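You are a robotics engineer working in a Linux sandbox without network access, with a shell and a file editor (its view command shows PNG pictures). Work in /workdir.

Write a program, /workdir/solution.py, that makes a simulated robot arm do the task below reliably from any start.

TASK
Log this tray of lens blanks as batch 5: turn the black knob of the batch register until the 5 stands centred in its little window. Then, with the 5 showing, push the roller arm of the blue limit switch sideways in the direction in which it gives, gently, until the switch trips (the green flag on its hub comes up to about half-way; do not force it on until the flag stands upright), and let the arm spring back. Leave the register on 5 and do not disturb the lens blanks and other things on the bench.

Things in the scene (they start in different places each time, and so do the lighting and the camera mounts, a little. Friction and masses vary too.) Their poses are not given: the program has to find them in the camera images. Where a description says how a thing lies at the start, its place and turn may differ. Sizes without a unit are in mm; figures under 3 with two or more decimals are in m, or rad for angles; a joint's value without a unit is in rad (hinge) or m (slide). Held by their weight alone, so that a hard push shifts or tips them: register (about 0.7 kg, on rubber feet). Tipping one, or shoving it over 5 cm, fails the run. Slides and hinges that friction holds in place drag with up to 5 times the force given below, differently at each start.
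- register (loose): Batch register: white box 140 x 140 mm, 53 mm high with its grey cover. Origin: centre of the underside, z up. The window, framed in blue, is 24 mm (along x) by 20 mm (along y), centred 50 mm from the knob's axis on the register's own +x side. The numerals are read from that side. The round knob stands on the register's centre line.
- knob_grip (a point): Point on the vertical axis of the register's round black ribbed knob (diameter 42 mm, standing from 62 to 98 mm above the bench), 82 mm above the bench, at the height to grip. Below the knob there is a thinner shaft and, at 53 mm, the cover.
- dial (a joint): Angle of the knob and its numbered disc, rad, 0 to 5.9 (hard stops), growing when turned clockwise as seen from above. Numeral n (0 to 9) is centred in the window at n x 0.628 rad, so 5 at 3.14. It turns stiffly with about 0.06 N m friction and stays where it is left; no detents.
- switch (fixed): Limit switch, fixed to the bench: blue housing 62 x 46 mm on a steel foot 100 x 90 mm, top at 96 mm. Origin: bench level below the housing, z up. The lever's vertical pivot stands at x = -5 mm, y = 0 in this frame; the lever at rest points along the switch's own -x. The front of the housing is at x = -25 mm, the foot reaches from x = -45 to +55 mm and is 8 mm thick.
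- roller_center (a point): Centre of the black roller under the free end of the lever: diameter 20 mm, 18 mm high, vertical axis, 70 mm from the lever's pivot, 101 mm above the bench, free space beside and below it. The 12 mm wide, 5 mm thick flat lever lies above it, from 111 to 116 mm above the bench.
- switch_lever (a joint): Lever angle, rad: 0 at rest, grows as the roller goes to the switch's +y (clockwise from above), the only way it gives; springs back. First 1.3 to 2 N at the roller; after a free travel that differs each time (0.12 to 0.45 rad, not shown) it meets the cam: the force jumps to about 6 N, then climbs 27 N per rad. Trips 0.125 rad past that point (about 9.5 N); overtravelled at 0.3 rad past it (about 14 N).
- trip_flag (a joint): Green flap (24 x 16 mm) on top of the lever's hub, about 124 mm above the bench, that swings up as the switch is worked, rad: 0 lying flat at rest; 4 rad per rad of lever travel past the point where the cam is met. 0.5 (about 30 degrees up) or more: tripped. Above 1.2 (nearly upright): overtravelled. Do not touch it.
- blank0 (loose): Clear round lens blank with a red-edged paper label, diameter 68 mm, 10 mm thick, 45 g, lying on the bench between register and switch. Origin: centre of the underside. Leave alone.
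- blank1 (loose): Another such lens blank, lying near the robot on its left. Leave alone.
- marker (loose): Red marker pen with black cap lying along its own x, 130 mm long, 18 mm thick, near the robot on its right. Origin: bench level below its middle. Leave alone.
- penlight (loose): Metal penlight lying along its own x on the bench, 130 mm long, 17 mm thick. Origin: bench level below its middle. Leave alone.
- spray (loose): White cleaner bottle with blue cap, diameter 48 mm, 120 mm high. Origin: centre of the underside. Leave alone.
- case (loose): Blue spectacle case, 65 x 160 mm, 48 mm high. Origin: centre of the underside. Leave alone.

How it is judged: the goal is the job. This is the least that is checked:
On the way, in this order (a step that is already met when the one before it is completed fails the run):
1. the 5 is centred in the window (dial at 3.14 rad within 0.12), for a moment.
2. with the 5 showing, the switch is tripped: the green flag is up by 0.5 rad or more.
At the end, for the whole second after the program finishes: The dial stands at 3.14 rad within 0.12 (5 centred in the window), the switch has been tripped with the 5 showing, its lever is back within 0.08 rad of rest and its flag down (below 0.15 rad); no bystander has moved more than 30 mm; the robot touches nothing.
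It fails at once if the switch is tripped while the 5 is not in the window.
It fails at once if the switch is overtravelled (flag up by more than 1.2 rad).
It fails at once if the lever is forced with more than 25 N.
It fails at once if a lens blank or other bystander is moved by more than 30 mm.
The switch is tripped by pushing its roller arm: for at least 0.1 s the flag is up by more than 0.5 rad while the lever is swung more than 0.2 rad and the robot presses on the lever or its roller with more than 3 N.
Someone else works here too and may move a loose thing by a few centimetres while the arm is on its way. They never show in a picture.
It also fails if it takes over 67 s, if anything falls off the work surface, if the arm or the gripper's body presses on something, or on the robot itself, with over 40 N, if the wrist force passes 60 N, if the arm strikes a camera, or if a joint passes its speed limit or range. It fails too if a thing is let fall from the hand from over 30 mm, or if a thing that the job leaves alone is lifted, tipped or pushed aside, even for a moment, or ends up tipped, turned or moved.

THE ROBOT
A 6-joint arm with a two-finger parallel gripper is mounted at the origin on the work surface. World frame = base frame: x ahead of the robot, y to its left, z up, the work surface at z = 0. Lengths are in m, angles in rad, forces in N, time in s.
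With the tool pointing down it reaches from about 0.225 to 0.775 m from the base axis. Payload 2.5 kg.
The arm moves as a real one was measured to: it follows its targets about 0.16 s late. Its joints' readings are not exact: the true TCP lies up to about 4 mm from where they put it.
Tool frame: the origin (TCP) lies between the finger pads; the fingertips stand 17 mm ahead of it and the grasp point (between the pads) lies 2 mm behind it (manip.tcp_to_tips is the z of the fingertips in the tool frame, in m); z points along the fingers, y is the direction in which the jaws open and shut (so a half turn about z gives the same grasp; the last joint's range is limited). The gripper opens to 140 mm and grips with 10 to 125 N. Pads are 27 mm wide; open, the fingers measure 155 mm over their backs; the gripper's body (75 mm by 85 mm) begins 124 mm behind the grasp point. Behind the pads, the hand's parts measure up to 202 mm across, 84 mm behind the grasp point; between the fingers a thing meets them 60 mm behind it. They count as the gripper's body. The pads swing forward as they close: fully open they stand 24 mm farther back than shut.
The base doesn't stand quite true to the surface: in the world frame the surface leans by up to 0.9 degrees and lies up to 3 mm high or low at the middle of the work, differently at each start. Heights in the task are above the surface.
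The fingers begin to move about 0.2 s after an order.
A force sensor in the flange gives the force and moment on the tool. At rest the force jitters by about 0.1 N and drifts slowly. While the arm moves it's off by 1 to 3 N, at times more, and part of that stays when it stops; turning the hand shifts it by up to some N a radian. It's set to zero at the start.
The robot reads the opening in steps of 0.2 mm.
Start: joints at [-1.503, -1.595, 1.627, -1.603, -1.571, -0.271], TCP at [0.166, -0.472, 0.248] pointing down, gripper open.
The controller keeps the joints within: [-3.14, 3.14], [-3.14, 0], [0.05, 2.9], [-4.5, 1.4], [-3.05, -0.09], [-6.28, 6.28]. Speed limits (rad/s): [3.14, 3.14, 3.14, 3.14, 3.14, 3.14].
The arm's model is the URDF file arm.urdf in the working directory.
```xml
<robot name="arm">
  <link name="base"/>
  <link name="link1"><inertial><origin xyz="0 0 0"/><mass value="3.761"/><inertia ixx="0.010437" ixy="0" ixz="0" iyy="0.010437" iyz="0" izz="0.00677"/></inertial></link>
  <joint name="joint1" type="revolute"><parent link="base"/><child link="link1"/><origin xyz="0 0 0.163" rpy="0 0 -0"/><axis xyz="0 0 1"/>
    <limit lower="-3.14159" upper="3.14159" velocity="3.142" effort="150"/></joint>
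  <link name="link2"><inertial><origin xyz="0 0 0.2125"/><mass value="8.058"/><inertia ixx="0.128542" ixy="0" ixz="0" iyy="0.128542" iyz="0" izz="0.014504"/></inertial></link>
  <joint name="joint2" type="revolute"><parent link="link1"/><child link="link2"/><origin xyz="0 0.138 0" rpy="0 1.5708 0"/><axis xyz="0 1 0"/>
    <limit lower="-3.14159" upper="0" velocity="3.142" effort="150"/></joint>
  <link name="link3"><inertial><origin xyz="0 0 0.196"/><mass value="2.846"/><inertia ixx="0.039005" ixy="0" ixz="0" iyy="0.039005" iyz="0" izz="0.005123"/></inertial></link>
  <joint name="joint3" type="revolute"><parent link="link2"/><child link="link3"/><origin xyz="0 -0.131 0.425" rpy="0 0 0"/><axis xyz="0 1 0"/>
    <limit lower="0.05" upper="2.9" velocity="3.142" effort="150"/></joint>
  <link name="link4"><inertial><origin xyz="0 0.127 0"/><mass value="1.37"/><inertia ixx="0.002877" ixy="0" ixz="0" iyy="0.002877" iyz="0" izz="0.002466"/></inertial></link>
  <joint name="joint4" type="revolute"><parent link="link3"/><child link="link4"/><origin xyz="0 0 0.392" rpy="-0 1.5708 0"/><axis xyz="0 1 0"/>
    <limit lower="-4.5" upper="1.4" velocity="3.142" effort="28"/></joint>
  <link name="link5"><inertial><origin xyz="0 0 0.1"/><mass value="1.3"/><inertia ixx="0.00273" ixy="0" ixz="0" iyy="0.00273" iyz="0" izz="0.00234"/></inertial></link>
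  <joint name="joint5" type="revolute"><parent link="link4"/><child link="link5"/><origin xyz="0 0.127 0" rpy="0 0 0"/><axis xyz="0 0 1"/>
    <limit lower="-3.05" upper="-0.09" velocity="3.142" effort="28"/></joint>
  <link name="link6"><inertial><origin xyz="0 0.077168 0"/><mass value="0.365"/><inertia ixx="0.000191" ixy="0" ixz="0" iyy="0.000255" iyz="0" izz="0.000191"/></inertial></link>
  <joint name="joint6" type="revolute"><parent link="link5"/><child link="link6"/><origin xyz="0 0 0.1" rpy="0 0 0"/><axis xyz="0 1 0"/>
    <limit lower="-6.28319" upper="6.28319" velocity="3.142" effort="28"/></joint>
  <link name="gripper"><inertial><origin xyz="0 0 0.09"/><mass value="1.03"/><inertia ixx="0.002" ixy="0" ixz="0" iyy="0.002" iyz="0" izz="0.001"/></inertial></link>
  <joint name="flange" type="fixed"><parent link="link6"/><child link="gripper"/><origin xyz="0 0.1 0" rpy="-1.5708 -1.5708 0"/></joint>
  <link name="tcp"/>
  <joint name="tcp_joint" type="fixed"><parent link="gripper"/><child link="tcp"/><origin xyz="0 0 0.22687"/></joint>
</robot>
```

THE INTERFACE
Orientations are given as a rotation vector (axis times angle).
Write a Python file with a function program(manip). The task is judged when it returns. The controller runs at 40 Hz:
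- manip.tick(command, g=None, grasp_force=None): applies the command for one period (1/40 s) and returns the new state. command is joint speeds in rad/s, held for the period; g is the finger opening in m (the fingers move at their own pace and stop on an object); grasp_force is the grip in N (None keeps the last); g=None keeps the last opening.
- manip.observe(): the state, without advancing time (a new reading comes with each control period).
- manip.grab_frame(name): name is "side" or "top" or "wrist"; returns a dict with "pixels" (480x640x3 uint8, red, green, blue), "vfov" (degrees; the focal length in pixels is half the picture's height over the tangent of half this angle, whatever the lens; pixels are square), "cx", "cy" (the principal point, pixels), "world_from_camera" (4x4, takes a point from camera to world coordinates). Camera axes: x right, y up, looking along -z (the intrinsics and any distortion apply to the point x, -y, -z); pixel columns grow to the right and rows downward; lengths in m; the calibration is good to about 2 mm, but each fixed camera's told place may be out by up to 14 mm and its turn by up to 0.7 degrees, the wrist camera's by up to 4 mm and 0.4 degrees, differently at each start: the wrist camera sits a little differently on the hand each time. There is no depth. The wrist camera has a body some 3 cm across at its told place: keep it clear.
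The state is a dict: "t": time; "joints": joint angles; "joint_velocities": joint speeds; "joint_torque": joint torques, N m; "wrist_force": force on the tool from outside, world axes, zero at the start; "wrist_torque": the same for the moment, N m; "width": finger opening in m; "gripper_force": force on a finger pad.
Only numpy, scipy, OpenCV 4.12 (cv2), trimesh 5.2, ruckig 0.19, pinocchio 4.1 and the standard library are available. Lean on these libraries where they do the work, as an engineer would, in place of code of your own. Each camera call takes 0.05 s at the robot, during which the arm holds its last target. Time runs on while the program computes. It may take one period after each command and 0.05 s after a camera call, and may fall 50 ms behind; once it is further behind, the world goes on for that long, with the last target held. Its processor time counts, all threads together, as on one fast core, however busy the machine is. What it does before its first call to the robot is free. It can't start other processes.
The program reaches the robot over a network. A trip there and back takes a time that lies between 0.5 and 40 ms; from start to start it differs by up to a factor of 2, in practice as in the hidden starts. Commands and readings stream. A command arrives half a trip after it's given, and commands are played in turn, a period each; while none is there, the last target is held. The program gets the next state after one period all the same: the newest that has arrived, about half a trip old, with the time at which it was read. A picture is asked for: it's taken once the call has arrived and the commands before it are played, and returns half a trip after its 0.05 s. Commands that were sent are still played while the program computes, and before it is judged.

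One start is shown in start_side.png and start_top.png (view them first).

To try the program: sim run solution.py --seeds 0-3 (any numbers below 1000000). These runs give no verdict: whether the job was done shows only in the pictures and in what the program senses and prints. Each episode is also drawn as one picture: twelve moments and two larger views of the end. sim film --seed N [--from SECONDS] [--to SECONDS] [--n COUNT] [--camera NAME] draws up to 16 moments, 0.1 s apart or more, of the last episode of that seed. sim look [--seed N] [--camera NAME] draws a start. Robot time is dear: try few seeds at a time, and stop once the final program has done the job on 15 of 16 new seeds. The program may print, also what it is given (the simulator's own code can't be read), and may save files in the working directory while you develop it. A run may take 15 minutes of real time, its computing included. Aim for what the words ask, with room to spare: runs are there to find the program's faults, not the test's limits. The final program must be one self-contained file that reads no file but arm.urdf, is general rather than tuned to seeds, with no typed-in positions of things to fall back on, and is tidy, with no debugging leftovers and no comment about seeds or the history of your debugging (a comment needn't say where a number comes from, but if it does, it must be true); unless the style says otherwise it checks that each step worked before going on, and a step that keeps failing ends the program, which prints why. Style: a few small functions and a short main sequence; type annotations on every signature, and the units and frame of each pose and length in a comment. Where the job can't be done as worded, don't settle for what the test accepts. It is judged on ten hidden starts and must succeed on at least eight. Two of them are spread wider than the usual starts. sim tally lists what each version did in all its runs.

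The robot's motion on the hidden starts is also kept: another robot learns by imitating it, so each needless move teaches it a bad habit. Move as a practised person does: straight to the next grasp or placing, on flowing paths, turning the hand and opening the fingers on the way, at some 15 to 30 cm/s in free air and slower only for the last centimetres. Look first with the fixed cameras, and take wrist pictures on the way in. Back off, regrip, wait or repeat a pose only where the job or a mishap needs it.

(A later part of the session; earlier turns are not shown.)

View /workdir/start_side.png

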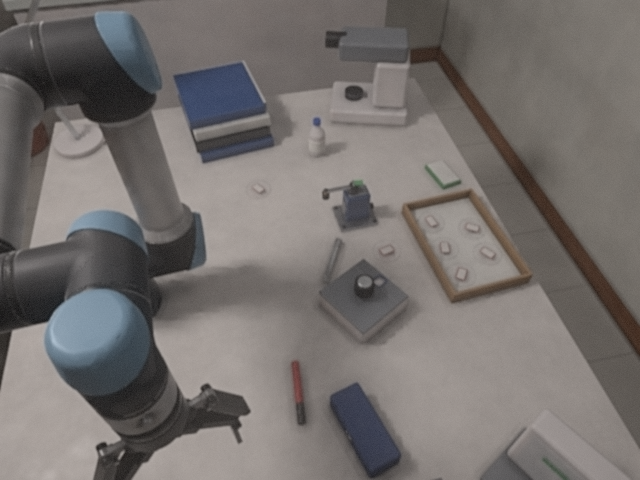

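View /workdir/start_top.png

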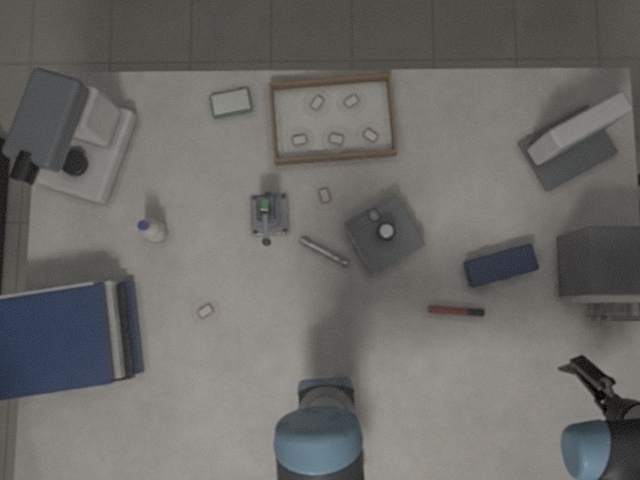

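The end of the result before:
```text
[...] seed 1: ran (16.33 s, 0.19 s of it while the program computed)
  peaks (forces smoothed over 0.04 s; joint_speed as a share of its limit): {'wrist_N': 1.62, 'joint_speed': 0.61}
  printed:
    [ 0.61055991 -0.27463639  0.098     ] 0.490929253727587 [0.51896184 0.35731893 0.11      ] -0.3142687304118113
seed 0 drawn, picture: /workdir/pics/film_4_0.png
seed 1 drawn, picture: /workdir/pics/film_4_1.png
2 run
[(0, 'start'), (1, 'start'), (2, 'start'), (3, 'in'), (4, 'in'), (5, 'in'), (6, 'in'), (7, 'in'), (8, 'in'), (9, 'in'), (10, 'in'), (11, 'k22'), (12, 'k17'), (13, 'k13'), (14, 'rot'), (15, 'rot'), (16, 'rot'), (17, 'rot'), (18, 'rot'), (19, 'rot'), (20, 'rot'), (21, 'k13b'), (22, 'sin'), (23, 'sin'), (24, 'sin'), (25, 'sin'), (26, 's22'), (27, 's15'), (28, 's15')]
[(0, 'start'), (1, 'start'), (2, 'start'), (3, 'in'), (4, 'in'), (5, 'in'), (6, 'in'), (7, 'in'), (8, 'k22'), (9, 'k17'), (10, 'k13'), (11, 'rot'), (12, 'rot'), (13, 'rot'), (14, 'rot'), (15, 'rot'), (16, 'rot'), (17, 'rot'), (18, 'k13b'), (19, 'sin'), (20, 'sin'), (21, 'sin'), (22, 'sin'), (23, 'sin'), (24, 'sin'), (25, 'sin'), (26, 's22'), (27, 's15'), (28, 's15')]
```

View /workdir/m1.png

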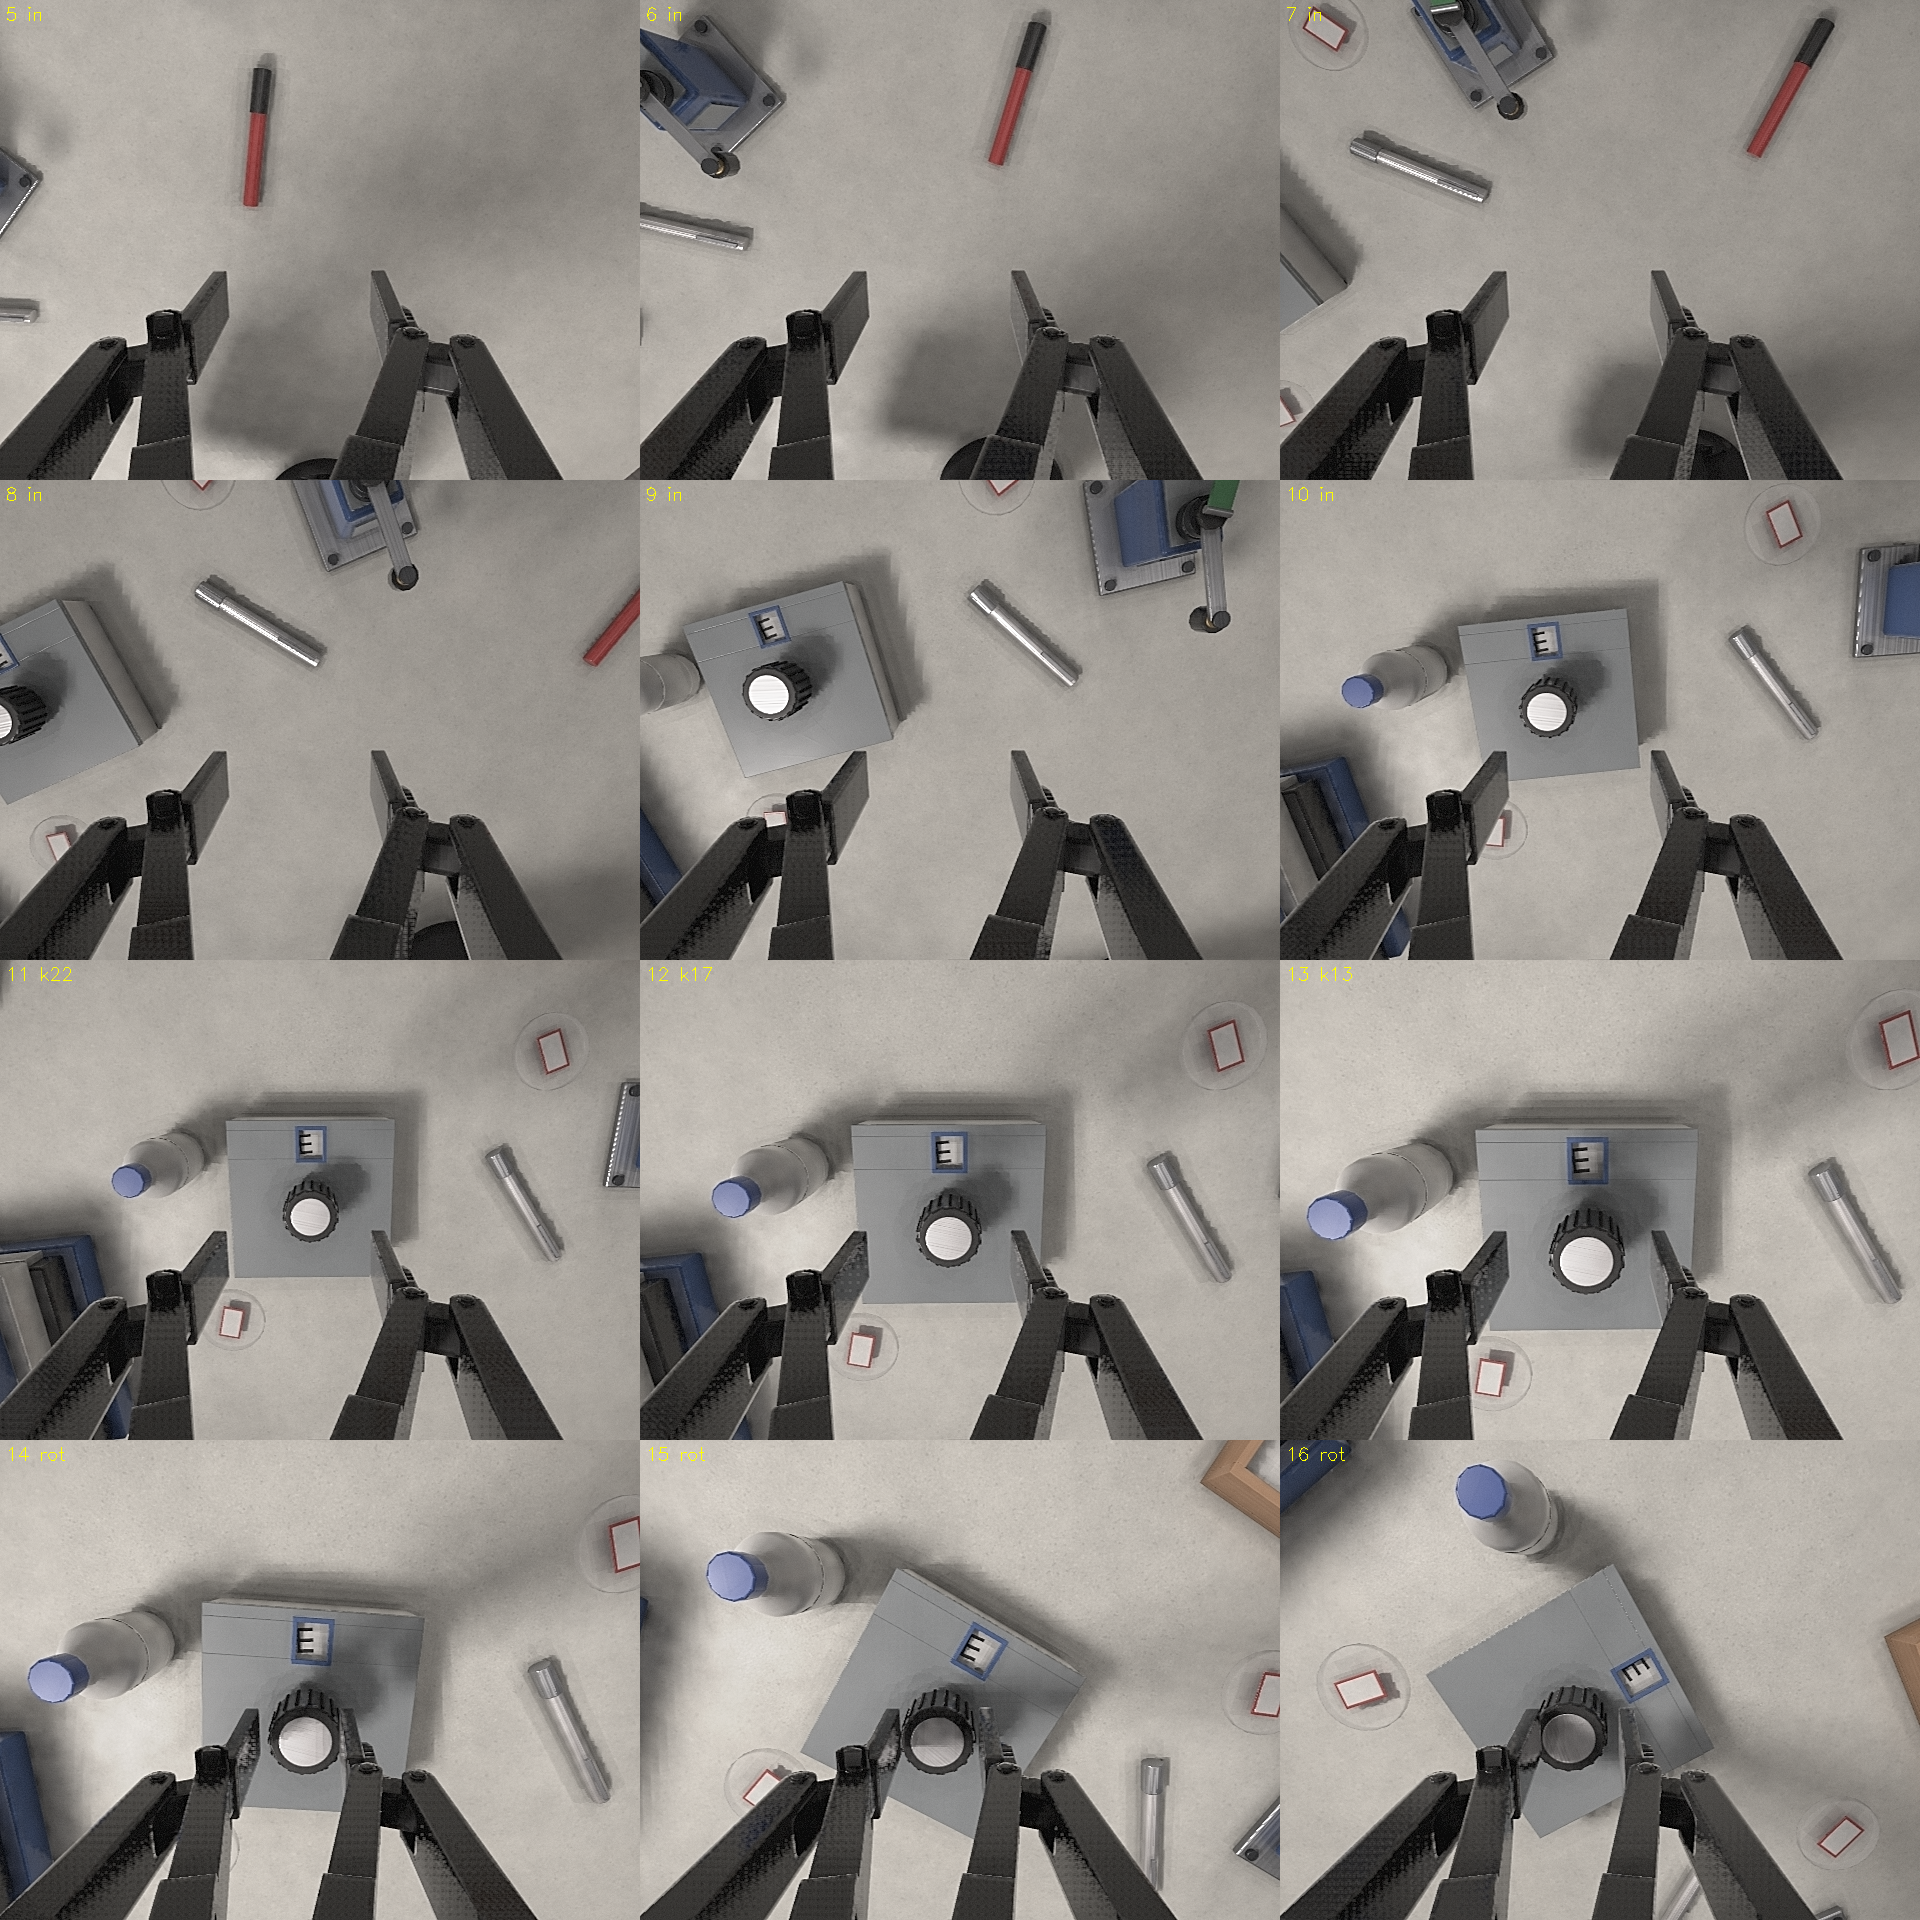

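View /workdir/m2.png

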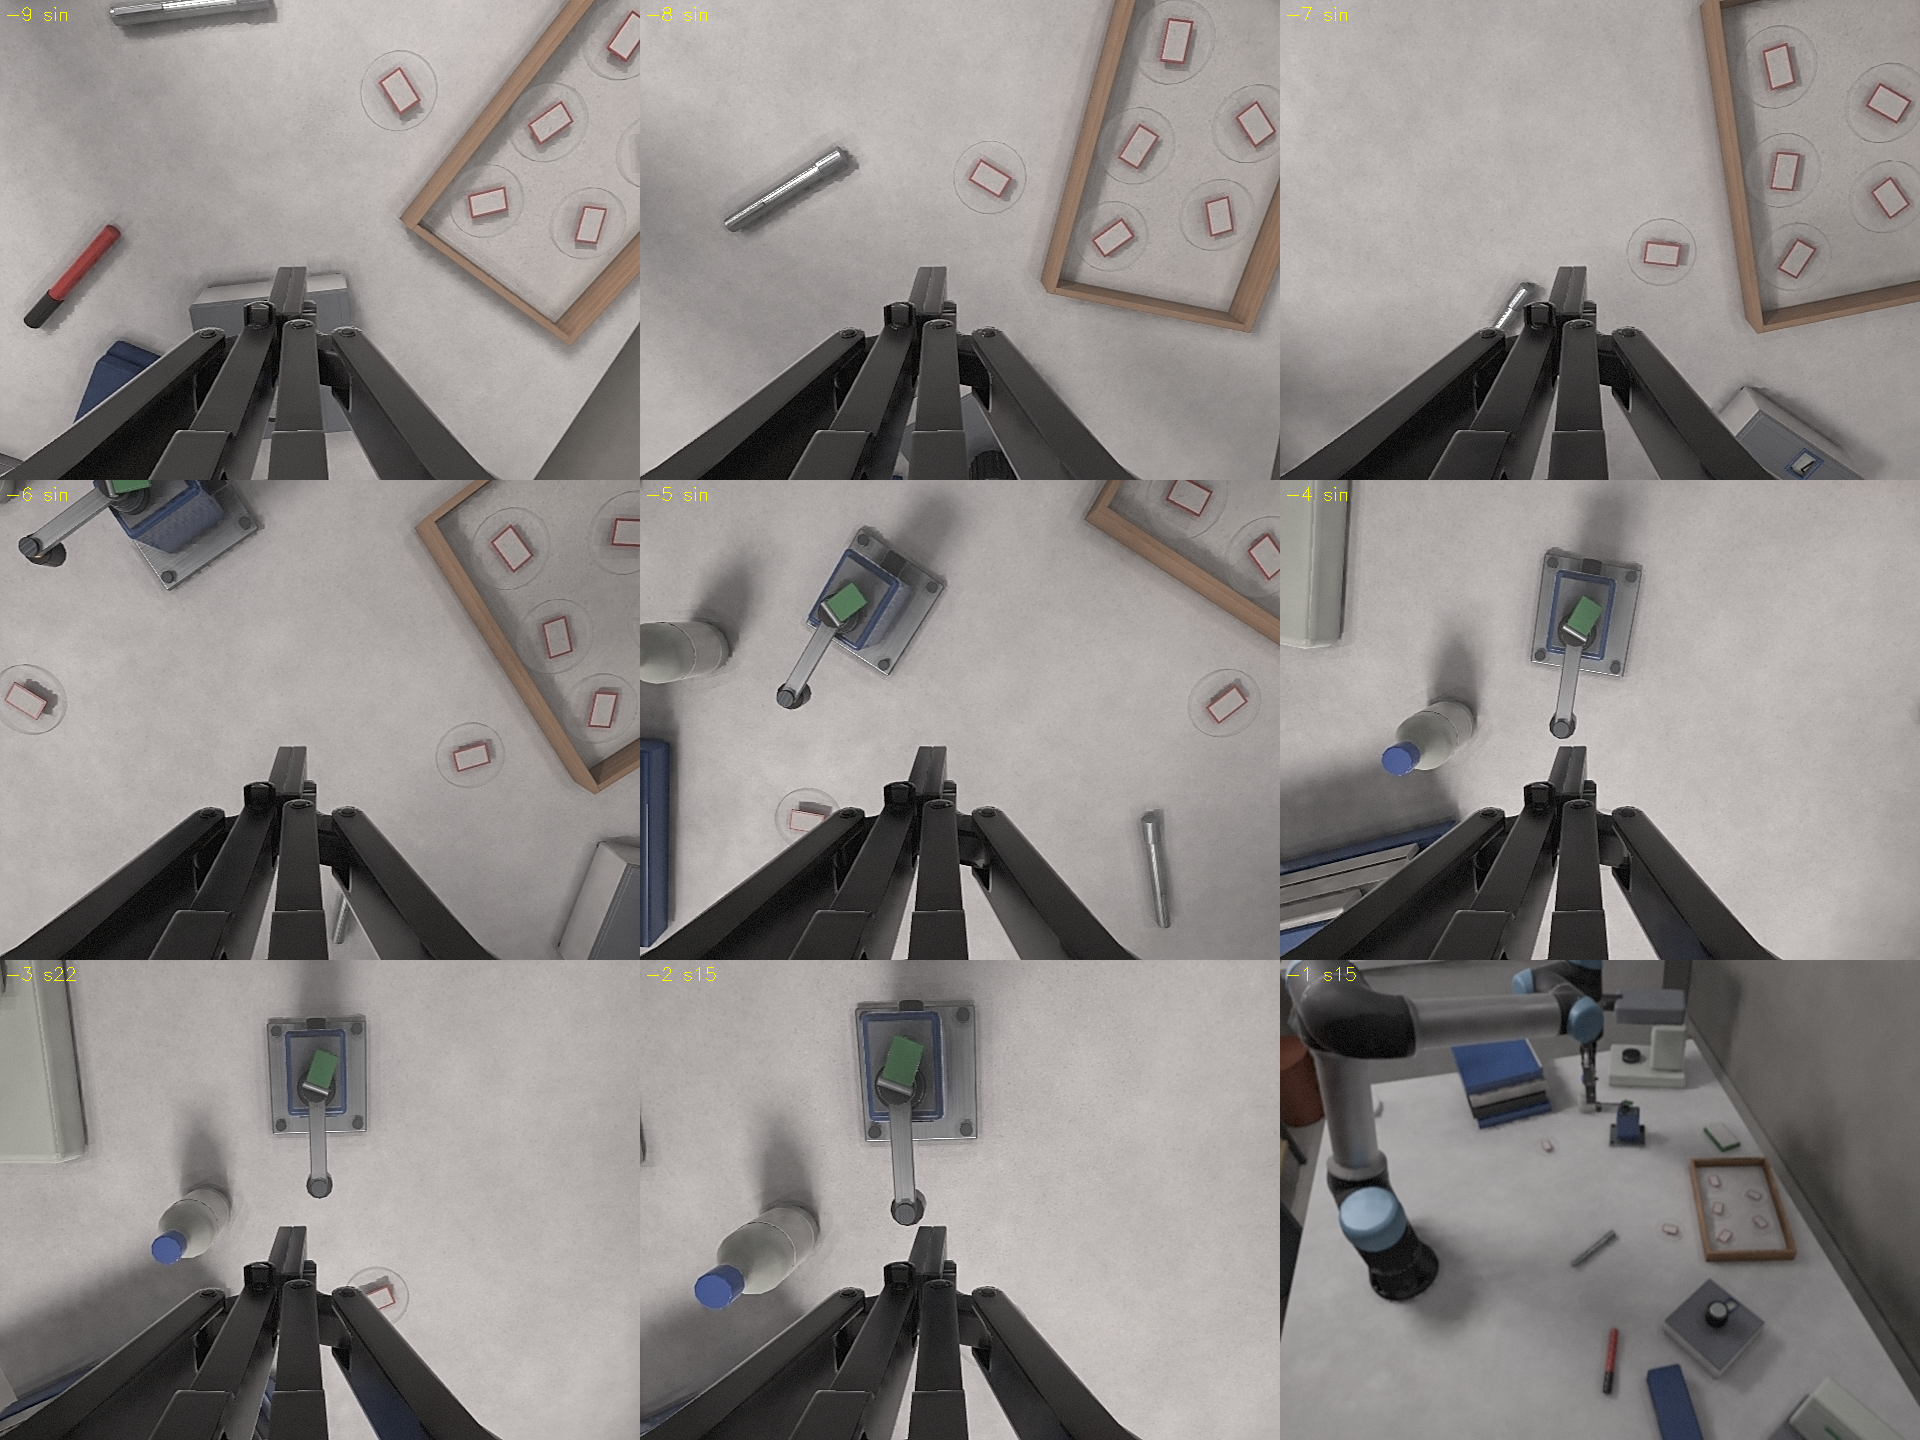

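```bash
cd /workdir; cat > dev/b.py <<'E'
exec(open('dev/base.py').read())
np.set_printoptions(precision=4,suppress=True,linewidth=150)
ims=[]
for s in (0,1):
    Dd=pickle.load(open(f'data/p1_{s}.pkl','rb'));fr={f['tag']:f for f in Dd['frames'] if f['cam']=='wrist'}
    row=[]
    for tag,box in (('k13',(220,160,390,360)),('k13b',(220,230,390,430)),('s15',(200,40,370,240)),('s15',(200,180,370,380))):
        row.append(cv2.resize(fr[tag]['pixels'][box[1]:box[3],box[0]:box[2],::-1],None,fx=3,fy=3,interpolation=cv2.INTER_CUBIC))
    ims.append(np.hstack(row))
    X=np.linalg.inv(fk(Dd['frames'][2]['s']['joints']))@Dd['frames'][2]['world_from_camera']
    for f in Dd['frames'][3:12]:
        T=f['world_from_camera']@np.linalg.inv(X)
        print(f['tag'],f['s']['t'],f['after']['t'],T[:3,3],fk(f['s']['joints'])[:3,3],fk(f['after']['joints'])[:3,3],f['cmd'])
cv2.imwrite('m1.png',np.vstack(ims))
L=Dd['log']
for l in L[::8]:print(round(l['t'],3),l['cmd'],fk(l['joints'])[:3,3],l['wrist_force'],l['wrist_torque'],l['width'])
E
python dev/b.py
```

View /workdir/m1.png

```text
in 0.55 0.6 [ 0.1781 -0.4564  0.2463] [ 0.1781 -0.4565  0.2463] [ 0.1827 -0.4487  0.2459] [ 0.192  -0.4303  0.2451 -1.1137]
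in 1.0 1.0583 [ 0.2183 -0.3659  0.2432] [ 0.2175 -0.368   0.2433] [ 0.2232 -0.3538  0.2428] [ 0.2319 -0.3306  0.2417 -0.9565]
in 1.4583 1.5083 [ 0.2575 -0.2681  0.2398] [ 0.2575 -0.2681  0.2398] [ 0.2625 -0.2558  0.2394] [ 0.2717 -0.2306  0.2383 -0.7994]
in 1.9083 1.9583 [ 0.2975 -0.1682  0.2363] [ 0.2975 -0.1682  0.2363] [ 0.3025 -0.1559  0.2359] [ 0.3116 -0.1306  0.235  -0.6422]
in 2.3583 2.4083 [ 0.3373 -0.0684  0.2329] [ 0.3373 -0.0685  0.2329] [ 0.3422 -0.0561  0.2325] [ 0.3515 -0.0306  0.2316 -0.485 ]
in 2.8083 2.8583 [0.3771 0.0314 0.2296] [0.3771 0.0314 0.2296] [0.382  0.0437 0.2292] [ 0.3914  0.0694  0.2282 -0.3278]
in 3.2583 3.3083 [0.4169 0.1313 0.2264] [0.4169 0.1313 0.2264] [0.4218 0.1437 0.226 ] [ 0.4313  0.1694  0.2248 -0.1706]
in 3.7083 3.7583 [0.4566 0.2285 0.223 ] [0.4566 0.2286 0.2231] [0.4614 0.2378 0.2225] [ 0.4707  0.2543  0.2214 -0.0135]
k22 4.3833 4.4333 [0.4774 0.2613 0.22  ] [0.4774 0.2614 0.22  ] [0.4774 0.2614 0.22  ] [0.4774 0.2614 0.22   0.0278]
in 0.55 0.6 [ 0.1814 -0.4598  0.2455] [ 0.1814 -0.4598  0.2455] [ 0.1892 -0.4554  0.2449] [ 0.2074 -0.4457  0.2436 -1.0101]
in 1.0 1.05 [ 0.2699 -0.4212  0.2404] [ 0.2699 -0.4212  0.2404] [ 0.2822 -0.4163  0.2397] [ 0.3071 -0.4057  0.2384 -0.6573]
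in 1.45 1.5083 [ 0.3698 -0.3812  0.2352] [ 0.3697 -0.3812  0.2352] [ 0.384  -0.3754  0.2344] [ 0.4071 -0.3656  0.2331 -0.3044]
in 1.9083 1.9583 [ 0.4697 -0.3412  0.23  ] [ 0.4697 -0.3411  0.2301] [ 0.4821 -0.3362  0.2294] [ 0.5071 -0.3256  0.2279  0.0485]
in 2.3583 2.4083 [ 0.5685 -0.3011  0.2248] [ 0.5685 -0.3011  0.2248] [ 0.5789 -0.296   0.2241] [ 0.5981 -0.2855  0.2226  0.4007]
k22 3.0583 3.1083 [ 0.6105 -0.2747  0.22  ] [ 0.6105 -0.2746  0.22  ] [ 0.6105 -0.2746  0.22  ] [ 0.6106 -0.2746  0.22    0.4909]
k17 4.2083 4.2583 [ 0.6106 -0.2746  0.17  ] [ 0.6106 -0.2747  0.1701] [ 0.6105 -0.2746  0.17  ] [ 0.6106 -0.2746  0.17    0.4909]
k13 5.3083 5.3583 [ 0.6106 -0.2746  0.13  ] [ 0.6106 -0.2746  0.1301] [ 0.6106 -0.2746  0.13  ] [ 0.6106 -0.2746  0.13    0.4909]
rot 5.7083 5.7583 [ 0.6106 -0.2746  0.13  ] [ 0.6105 -0.2747  0.13  ] [ 0.6106 -0.2746  0.13  ] [ 0.6106 -0.2746  0.13    0.7168]
0.175 [ 0.1662 -0.4716  0.2482 -1.2319] [ 0.1662 -0.4716  0.2482] [ 0.0465 -0.142  -0.2781] [ 0.0108 -0.0116 -0.002 ] 0.139941
0.375 [ 0.1755 -0.4631  0.2459 -1.162 ] [ 0.1675 -0.4703  0.2475] [-1.0661 -0.4804 -1.0351] [-0.0863  0.0692 -0.0069] 0.135894
0.625 [ 0.2135 -0.4432  0.2433 -0.9881] [ 0.1931 -0.4534  0.2447] [1.7896 2.1531 0.0197] [ 0.0928 -0.2006  0.0233] 0.076041
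0.825 [ 0.2634 -0.4232  0.2407 -0.8116] [ 0.2279 -0.438   0.2426] [ 0.2423  1.2612 -0.4019] [-0.0121  0.0366  0.0262] 0.074976
1.075 [ 0.3134 -0.4032  0.238  -0.6352] [ 0.2877 -0.414   0.2395] [2.7005 4.0635 0.3368] [ 0.119  -0.2978  0.0523] 0.074976
1.275 [ 0.3634 -0.3831  0.2354 -0.4588] [ 0.3274 -0.398   0.2374] [1.8309 3.7249 0.7216] [0.0104 0.0274 0.0708] 0.074976
1.533 [ 0.4134 -0.3631  0.2328 -0.2823] [ 0.3893 -0.3733  0.2341] [3.6625 6.0886 0.3179] [ 0.1445 -0.3253  0.0885] 0.074976
1.733 [ 0.4634 -0.3431  0.2302 -0.1059] [ 0.4275 -0.3579  0.2322] [ 1.203   5.5573 -0.182 ] [0.0195 0.03   0.0914] 0.074976
1.983 [ 0.5134 -0.323   0.2275  0.0706] [ 0.4876 -0.3339  0.2291] [3.3817 6.3307 0.5763] [ 0.134  -0.3074  0.0875] 0.074976
2.183 [ 0.5633 -0.303   0.2249  0.247 ] [ 0.5273 -0.318   0.227 ] [ 1.6449  7.1995 -0.4689] [0.0211 0.0351 0.1074] 0.074976
2.433 [ 0.6013 -0.2832  0.2223  0.421 ] [ 0.5834 -0.2937  0.2238] [ 1.8457  7.4333 -0.2575] [ 0.1511 -0.2799  0.1272] 0.074976
2.633 [ 0.6105 -0.2746  0.22    0.4908] [ 0.6044 -0.2799  0.2216] [1.0287 8.6475 0.6562] [ 0.112  -0.0918  0.1419] 0.074976
2.833 [ 0.6106 -0.2746  0.22    0.4909] [ 0.61   -0.2751  0.2201] [ 0.4181  8.7918 -0.3203] [ 0.0733 -0.0084  0.1237] 0.074976
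3.033 [ 0.6106 -0.2746  0.22    0.4909] [ 0.6105 -0.2747  0.22  ] [0.2533 8.6394 0.2052] [ 0.0384 -0.0055  0.1438] 0.074976
3.283 [ 0.6106 -0.2746  0.2155  0.4909] [ 0.6106 -0.2747  0.2197] [0.1264 8.5065 0.3931] [ 0.057  -0.004   0.1451] 0.074976
3.483 [ 0.6106 -0.2746  0.1903  0.4909] [ 0.6107 -0.2748  0.2089] [1.5509 8.7865 0.5654] [ 0.042  -0.0096  0.1409] 0.074976
3.683 [ 0.6106 -0.2746  0.1711  0.4909] [ 0.6106 -0.2747  0.1842] [ 0.5962  8.6044 -1.4842] [ 0.0417 -0.0076  0.128 ] 0.074976
3.883 [ 0.6106 -0.2746  0.17    0.4909] [ 0.6105 -0.2746  0.1716] [0.7556 8.3313 0.3485] [ 0.0475 -0.0107  0.1417] 0.074976
4.083 [ 0.6106 -0.2746  0.17    0.4909] [ 0.6105 -0.2746  0.1701] [0.4248 8.5885 0.6741] [0.0581 0.0024 0.1467] 0.074976
4.333 [ 0.6106 -0.2746  0.1696  0.4909] [ 0.6105 -0.2746  0.17  ] [0.5591 8.805  0.3535] [ 0.0543 -0.0088  0.1442] 0.074976
4.533 [ 0.6106 -0.2746  0.1553  0.4909] [ 0.6106 -0.2747  0.1668] [0.7337 8.4636 0.77  ] [ 0.0297 -0.0073  0.1327] 0.074976
4.733 [ 0.6106 -0.2746  0.1334  0.4909] [ 0.6107 -0.2747  0.1487] [1.2329 8.4235 0.8332] [ 0.0576 -0.036   0.1439] 0.074976
4.933 [ 0.6106 -0.2746  0.13    0.4909] [ 0.6104 -0.2746  0.1328] [ 0.1946  8.1122 -0.2407] [ 0.0507 -0.0111  0.111 ] 0.074976
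5.133 [ 0.6106 -0.2746  0.13    0.4909] [ 0.6105 -0.2746  0.1303] [1.2514 8.6018 0.8402] [ 0.0505 -0.0219  0.1501] 0.074976
5.383 [ 0.6106 -0.2746  0.13    0.491 ] [ 0.6105 -0.2747  0.13  ] [0.79   8.7056 1.3865] [ 0.0435 -0.0337  0.1295] 0.074976
5.583 [ 0.6106 -0.2746  0.13    0.5641] [ 0.6105 -0.2747  0.13  ] [0.4912 8.5608 0.9222] [ 0.0438 -0.0388  0.1308] 0.070929
5.833 [ 0.6106 -0.2746  0.13    0.8284] [ 0.6105 -0.2746  0.1299] [0.172  9.0861 0.5278] [ 0.0494 -0.0028  0.1275] 0.041961
6.033 [ 0.6106 -0.2746  0.13    1.1284] [ 0.6106 -0.2746  0.13  ] [-0.9545  8.5797  1.7692] [ 0.0654 -0.022   0.1229] 0.041961
6.283 [ 0.6106 -0.2746  0.13    1.4284] [ 0.6105 -0.2746  0.13  ] [-3.231  10.0963 -0.3019] [0.0554 0.0201 0.136 ] 0.041961
6.483 [ 0.6106 -0.2746  0.13    1.7284] [ 0.6105 -0.2747  0.13  ] [-3.4266  9.1816 -0.3276] [0.0651 0.0215 0.0985] 0.041961
6.733 [ 0.6106 -0.2746  0.13    2.0284] [ 0.6106 -0.2747  0.13  ] [-6.026   7.8937  0.9516] [0.0547 0.0234 0.1015] 0.041961
6.983 [ 0.6106 -0.2746  0.13    2.3284] [ 0.6105 -0.2746  0.13  ] [-6.9956  7.557   0.4269] [0.0578 0.0438 0.0732] 0.041961
7.183 [ 0.6106 -0.2746  0.13    2.6284] [ 0.6106 -0.2746  0.13  ] [-8.746   7.0443 -0.4295] [0.0359 0.0444 0.0511] 0.041961
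7.433 [ 0.6106 -0.2746  0.13    2.9284] [ 0.6105 -0.2746  0.13  ] [-8.2002  5.3655  0.3972] [0.0127 0.0452 0.0071] 0.041961
7.633 [ 0.6106 -0.2746  0.13    3.2284] [ 0.6105 -0.2746  0.13  ] [-7.5558  3.3773  0.5138] [ 0.0382  0.0421 -0.0075] 0.041961
7.883 [ 0.6106 -0.2746  0.13    3.5136] [ 0.6105 -0.2746  0.13  ] [-7.3117  1.8058  0.1371] [ 0.0098  0.0413 -0.0321] 0.041961
8.083 [ 0.6106 -0.2746  0.13    3.6303] [ 0.6106 -0.2746  0.13  ] [-7.1019  1.4287  0.9651] [ 0.0023  0.0324 -0.0198] 0.041961
8.342 [ 0.6106 -0.2746  0.13    3.6325] [ 0.6106 -0.2746  0.13  ] [-6.2292  0.3212  0.5591] [-0.0038  0.0343 -0.0374] 0.041961
8.542 [ 0.6106 -0.2746  0.13    3.6325] [ 0.6105 -0.2746  0.13  ] [-7.0255  0.8317  0.5353] [-0.0095  0.0524 -0.029 ] 0.041961
8.792 [ 0.6106 -0.2746  0.1316  3.6195] [ 0.6105 -0.2746  0.1301] [-6.946   1.1198  0.587 ] [ 0.0146  0.0583 -0.0348] 0.041961
8.992 [ 0.6106 -0.2746  0.147   3.4394] [ 0.6104 -0.2746  0.1357] [-6.6269  1.1179 -1.151 ] [ 0.016   0.0374 -0.0306] 0.013419
9.192 [ 0.6106 -0.2746  0.1648  3.0659] [ 0.6106 -0.2746  0.1516] [-7.2035  2.1391  0.9083] [ 0.0212  0.0301 -0.0158] 0.0
9.392 [ 0.6106 -0.2746  0.1826  2.6903] [ 0.6106 -0.2746  0.1692] [-8.791   3.8623 -1.4103] [ 0.0355  0.0339 -0.0125] 0.0
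9.592 [ 0.6106 -0.2746  0.1982  2.5053] [ 0.6106 -0.2747  0.187 ] [-8.0972  6.1851  0.3667] [0.0312 0.0356 0.0205] 0.0
9.792 [ 0.6105 -0.2745  0.2001  2.4901] [ 0.6106 -0.2747  0.1982] [-8.61    5.3981  0.3428] [0.0377 0.0331 0.0538] 0.0
9.992 [ 0.6051 -0.2622  0.2015  2.3963] [ 0.6089 -0.2726  0.2002] [-7.8985  5.3389 -1.2512] [-0.0896  0.0164  0.0498] 0.0
10.242 [ 0.5986 -0.2212  0.2028  2.1894] [ 0.6022 -0.2443  0.2021] [-7.3222  7.3773  1.3101] [0.1205 0.04   0.061 ] 0.0
10.442 [ 0.5922 -0.1712  0.2042  1.9797] [ 0.5971 -0.2073  0.2032] [-6.5797  6.877   1.634 ] [-0.0047  0.0336  0.0797] 0.0
10.692 [ 0.5857 -0.1212  0.2056  1.77  ] [ 0.5896 -0.1482  0.205 ] [-6.2598  8.712  -0.1817] [0.1981 0.0426 0.081 ] 0.0
10.892 [ 0.5793 -0.0712  0.2069  1.5603] [ 0.5843 -0.1076  0.2059] [-5.4728  9.1146 -0.3186] [0.0203 0.0079 0.099 ] 0.0
11.142 [ 0.5728 -0.0212  0.2083  1.3506] [ 0.5767 -0.0482  0.2077] [-3.9664 10.3535 -0.2408] [0.2053 0.0423 0.113 ] 0.0
11.342 [0.5664 0.0288 0.2097 1.1409] [ 0.5714 -0.0076  0.2087] [-3.2494 11.0736  0.1626] [0.0239 0.0117 0.1429] 0.0
11.592 [0.5599 0.0788 0.211  0.9312] [0.5638 0.0517 0.2103] [-3.3604 10.3904  0.3276] [0.2069 0.0196 0.1368] 0.0
11.792 [0.5535 0.1288 0.2124 0.7215] [0.5585 0.0924 0.2114] [-0.2338  9.1795  0.2388] [0.0126 0.0061 0.1437] 0.0
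12.042 [0.547  0.1788 0.2138 0.5119] [0.5509 0.1517 0.213 ] [1.0307 9.4255 0.2287] [0.1991 0.0244 0.1415] 0.0
12.242 [0.5406 0.2288 0.2151 0.3022] [0.5457 0.1923 0.2141] [1.1698 7.7046 0.6749] [ 0.0433 -0.0031  0.1134] 0.0
12.492 [0.5341 0.2788 0.2165 0.0925] [0.538  0.2516 0.2158] [0.6433 7.8141 0.894 ] [0.1957 0.0372 0.1076] 0.0
12.692 [ 0.5277  0.3273  0.2179 -0.1172] [0.5328 0.2922 0.217 ] [1.366  5.9228 0.6138] [0.0294 0.0195 0.1126] 0.0
12.942 [ 0.5212  0.3545  0.2192 -0.2916] [0.5249 0.3416 0.2185] [2.8342 6.5609 0.8321] [0.1883 0.0198 0.0943] 0.0
13.142 [ 0.519   0.3573  0.22   -0.3143] [0.5203 0.3549 0.2195] [2.2124 5.0167 0.6925] [0.0942 0.0285 0.0791] 0.0
13.342 [ 0.519   0.3573  0.22   -0.3143] [0.519  0.3571 0.22  ] [2.9151 4.8078 0.3383] [ 0.0286 -0.0062  0.0798] 0.0
13.592 [ 0.5189  0.3573  0.22   -0.3143] [0.5189 0.3573 0.22  ] [3.2373 4.2378 0.7364] [ 0.0209 -0.0191  0.0883] 0.0
13.792 [ 0.5166  0.3511  0.2107 -0.3143] [0.5183 0.3561 0.2187] [ 3.4374  5.2388 -0.0347] [ 0.0711 -0.0245  0.0775] 0.0
13.992 [ 0.5138  0.3411  0.1781 -0.3143] [0.5161 0.3485 0.202 ] [3.685  4.2061 1.2022] [ 0.0321 -0.0201  0.0731] 0.0
14.192 [ 0.511   0.3313  0.1527 -0.3143] [0.5133 0.3387 0.1703] [3.9131 4.3187 1.3742] [ 0.0299 -0.0279  0.1089] 0.0
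14.392 [ 0.5097  0.3288  0.15   -0.3143] [0.5104 0.3305 0.1527] [ 1.8651  4.0834 -0.1868] [-0.0026  0.0068  0.0762] 0.0
14.592 [ 0.5097  0.3288  0.15   -0.3143] [0.5098 0.3289 0.1502] [ 2.557   5.3158 -0.0389] [ 0.0285 -0.0048  0.0722] 0.0
```

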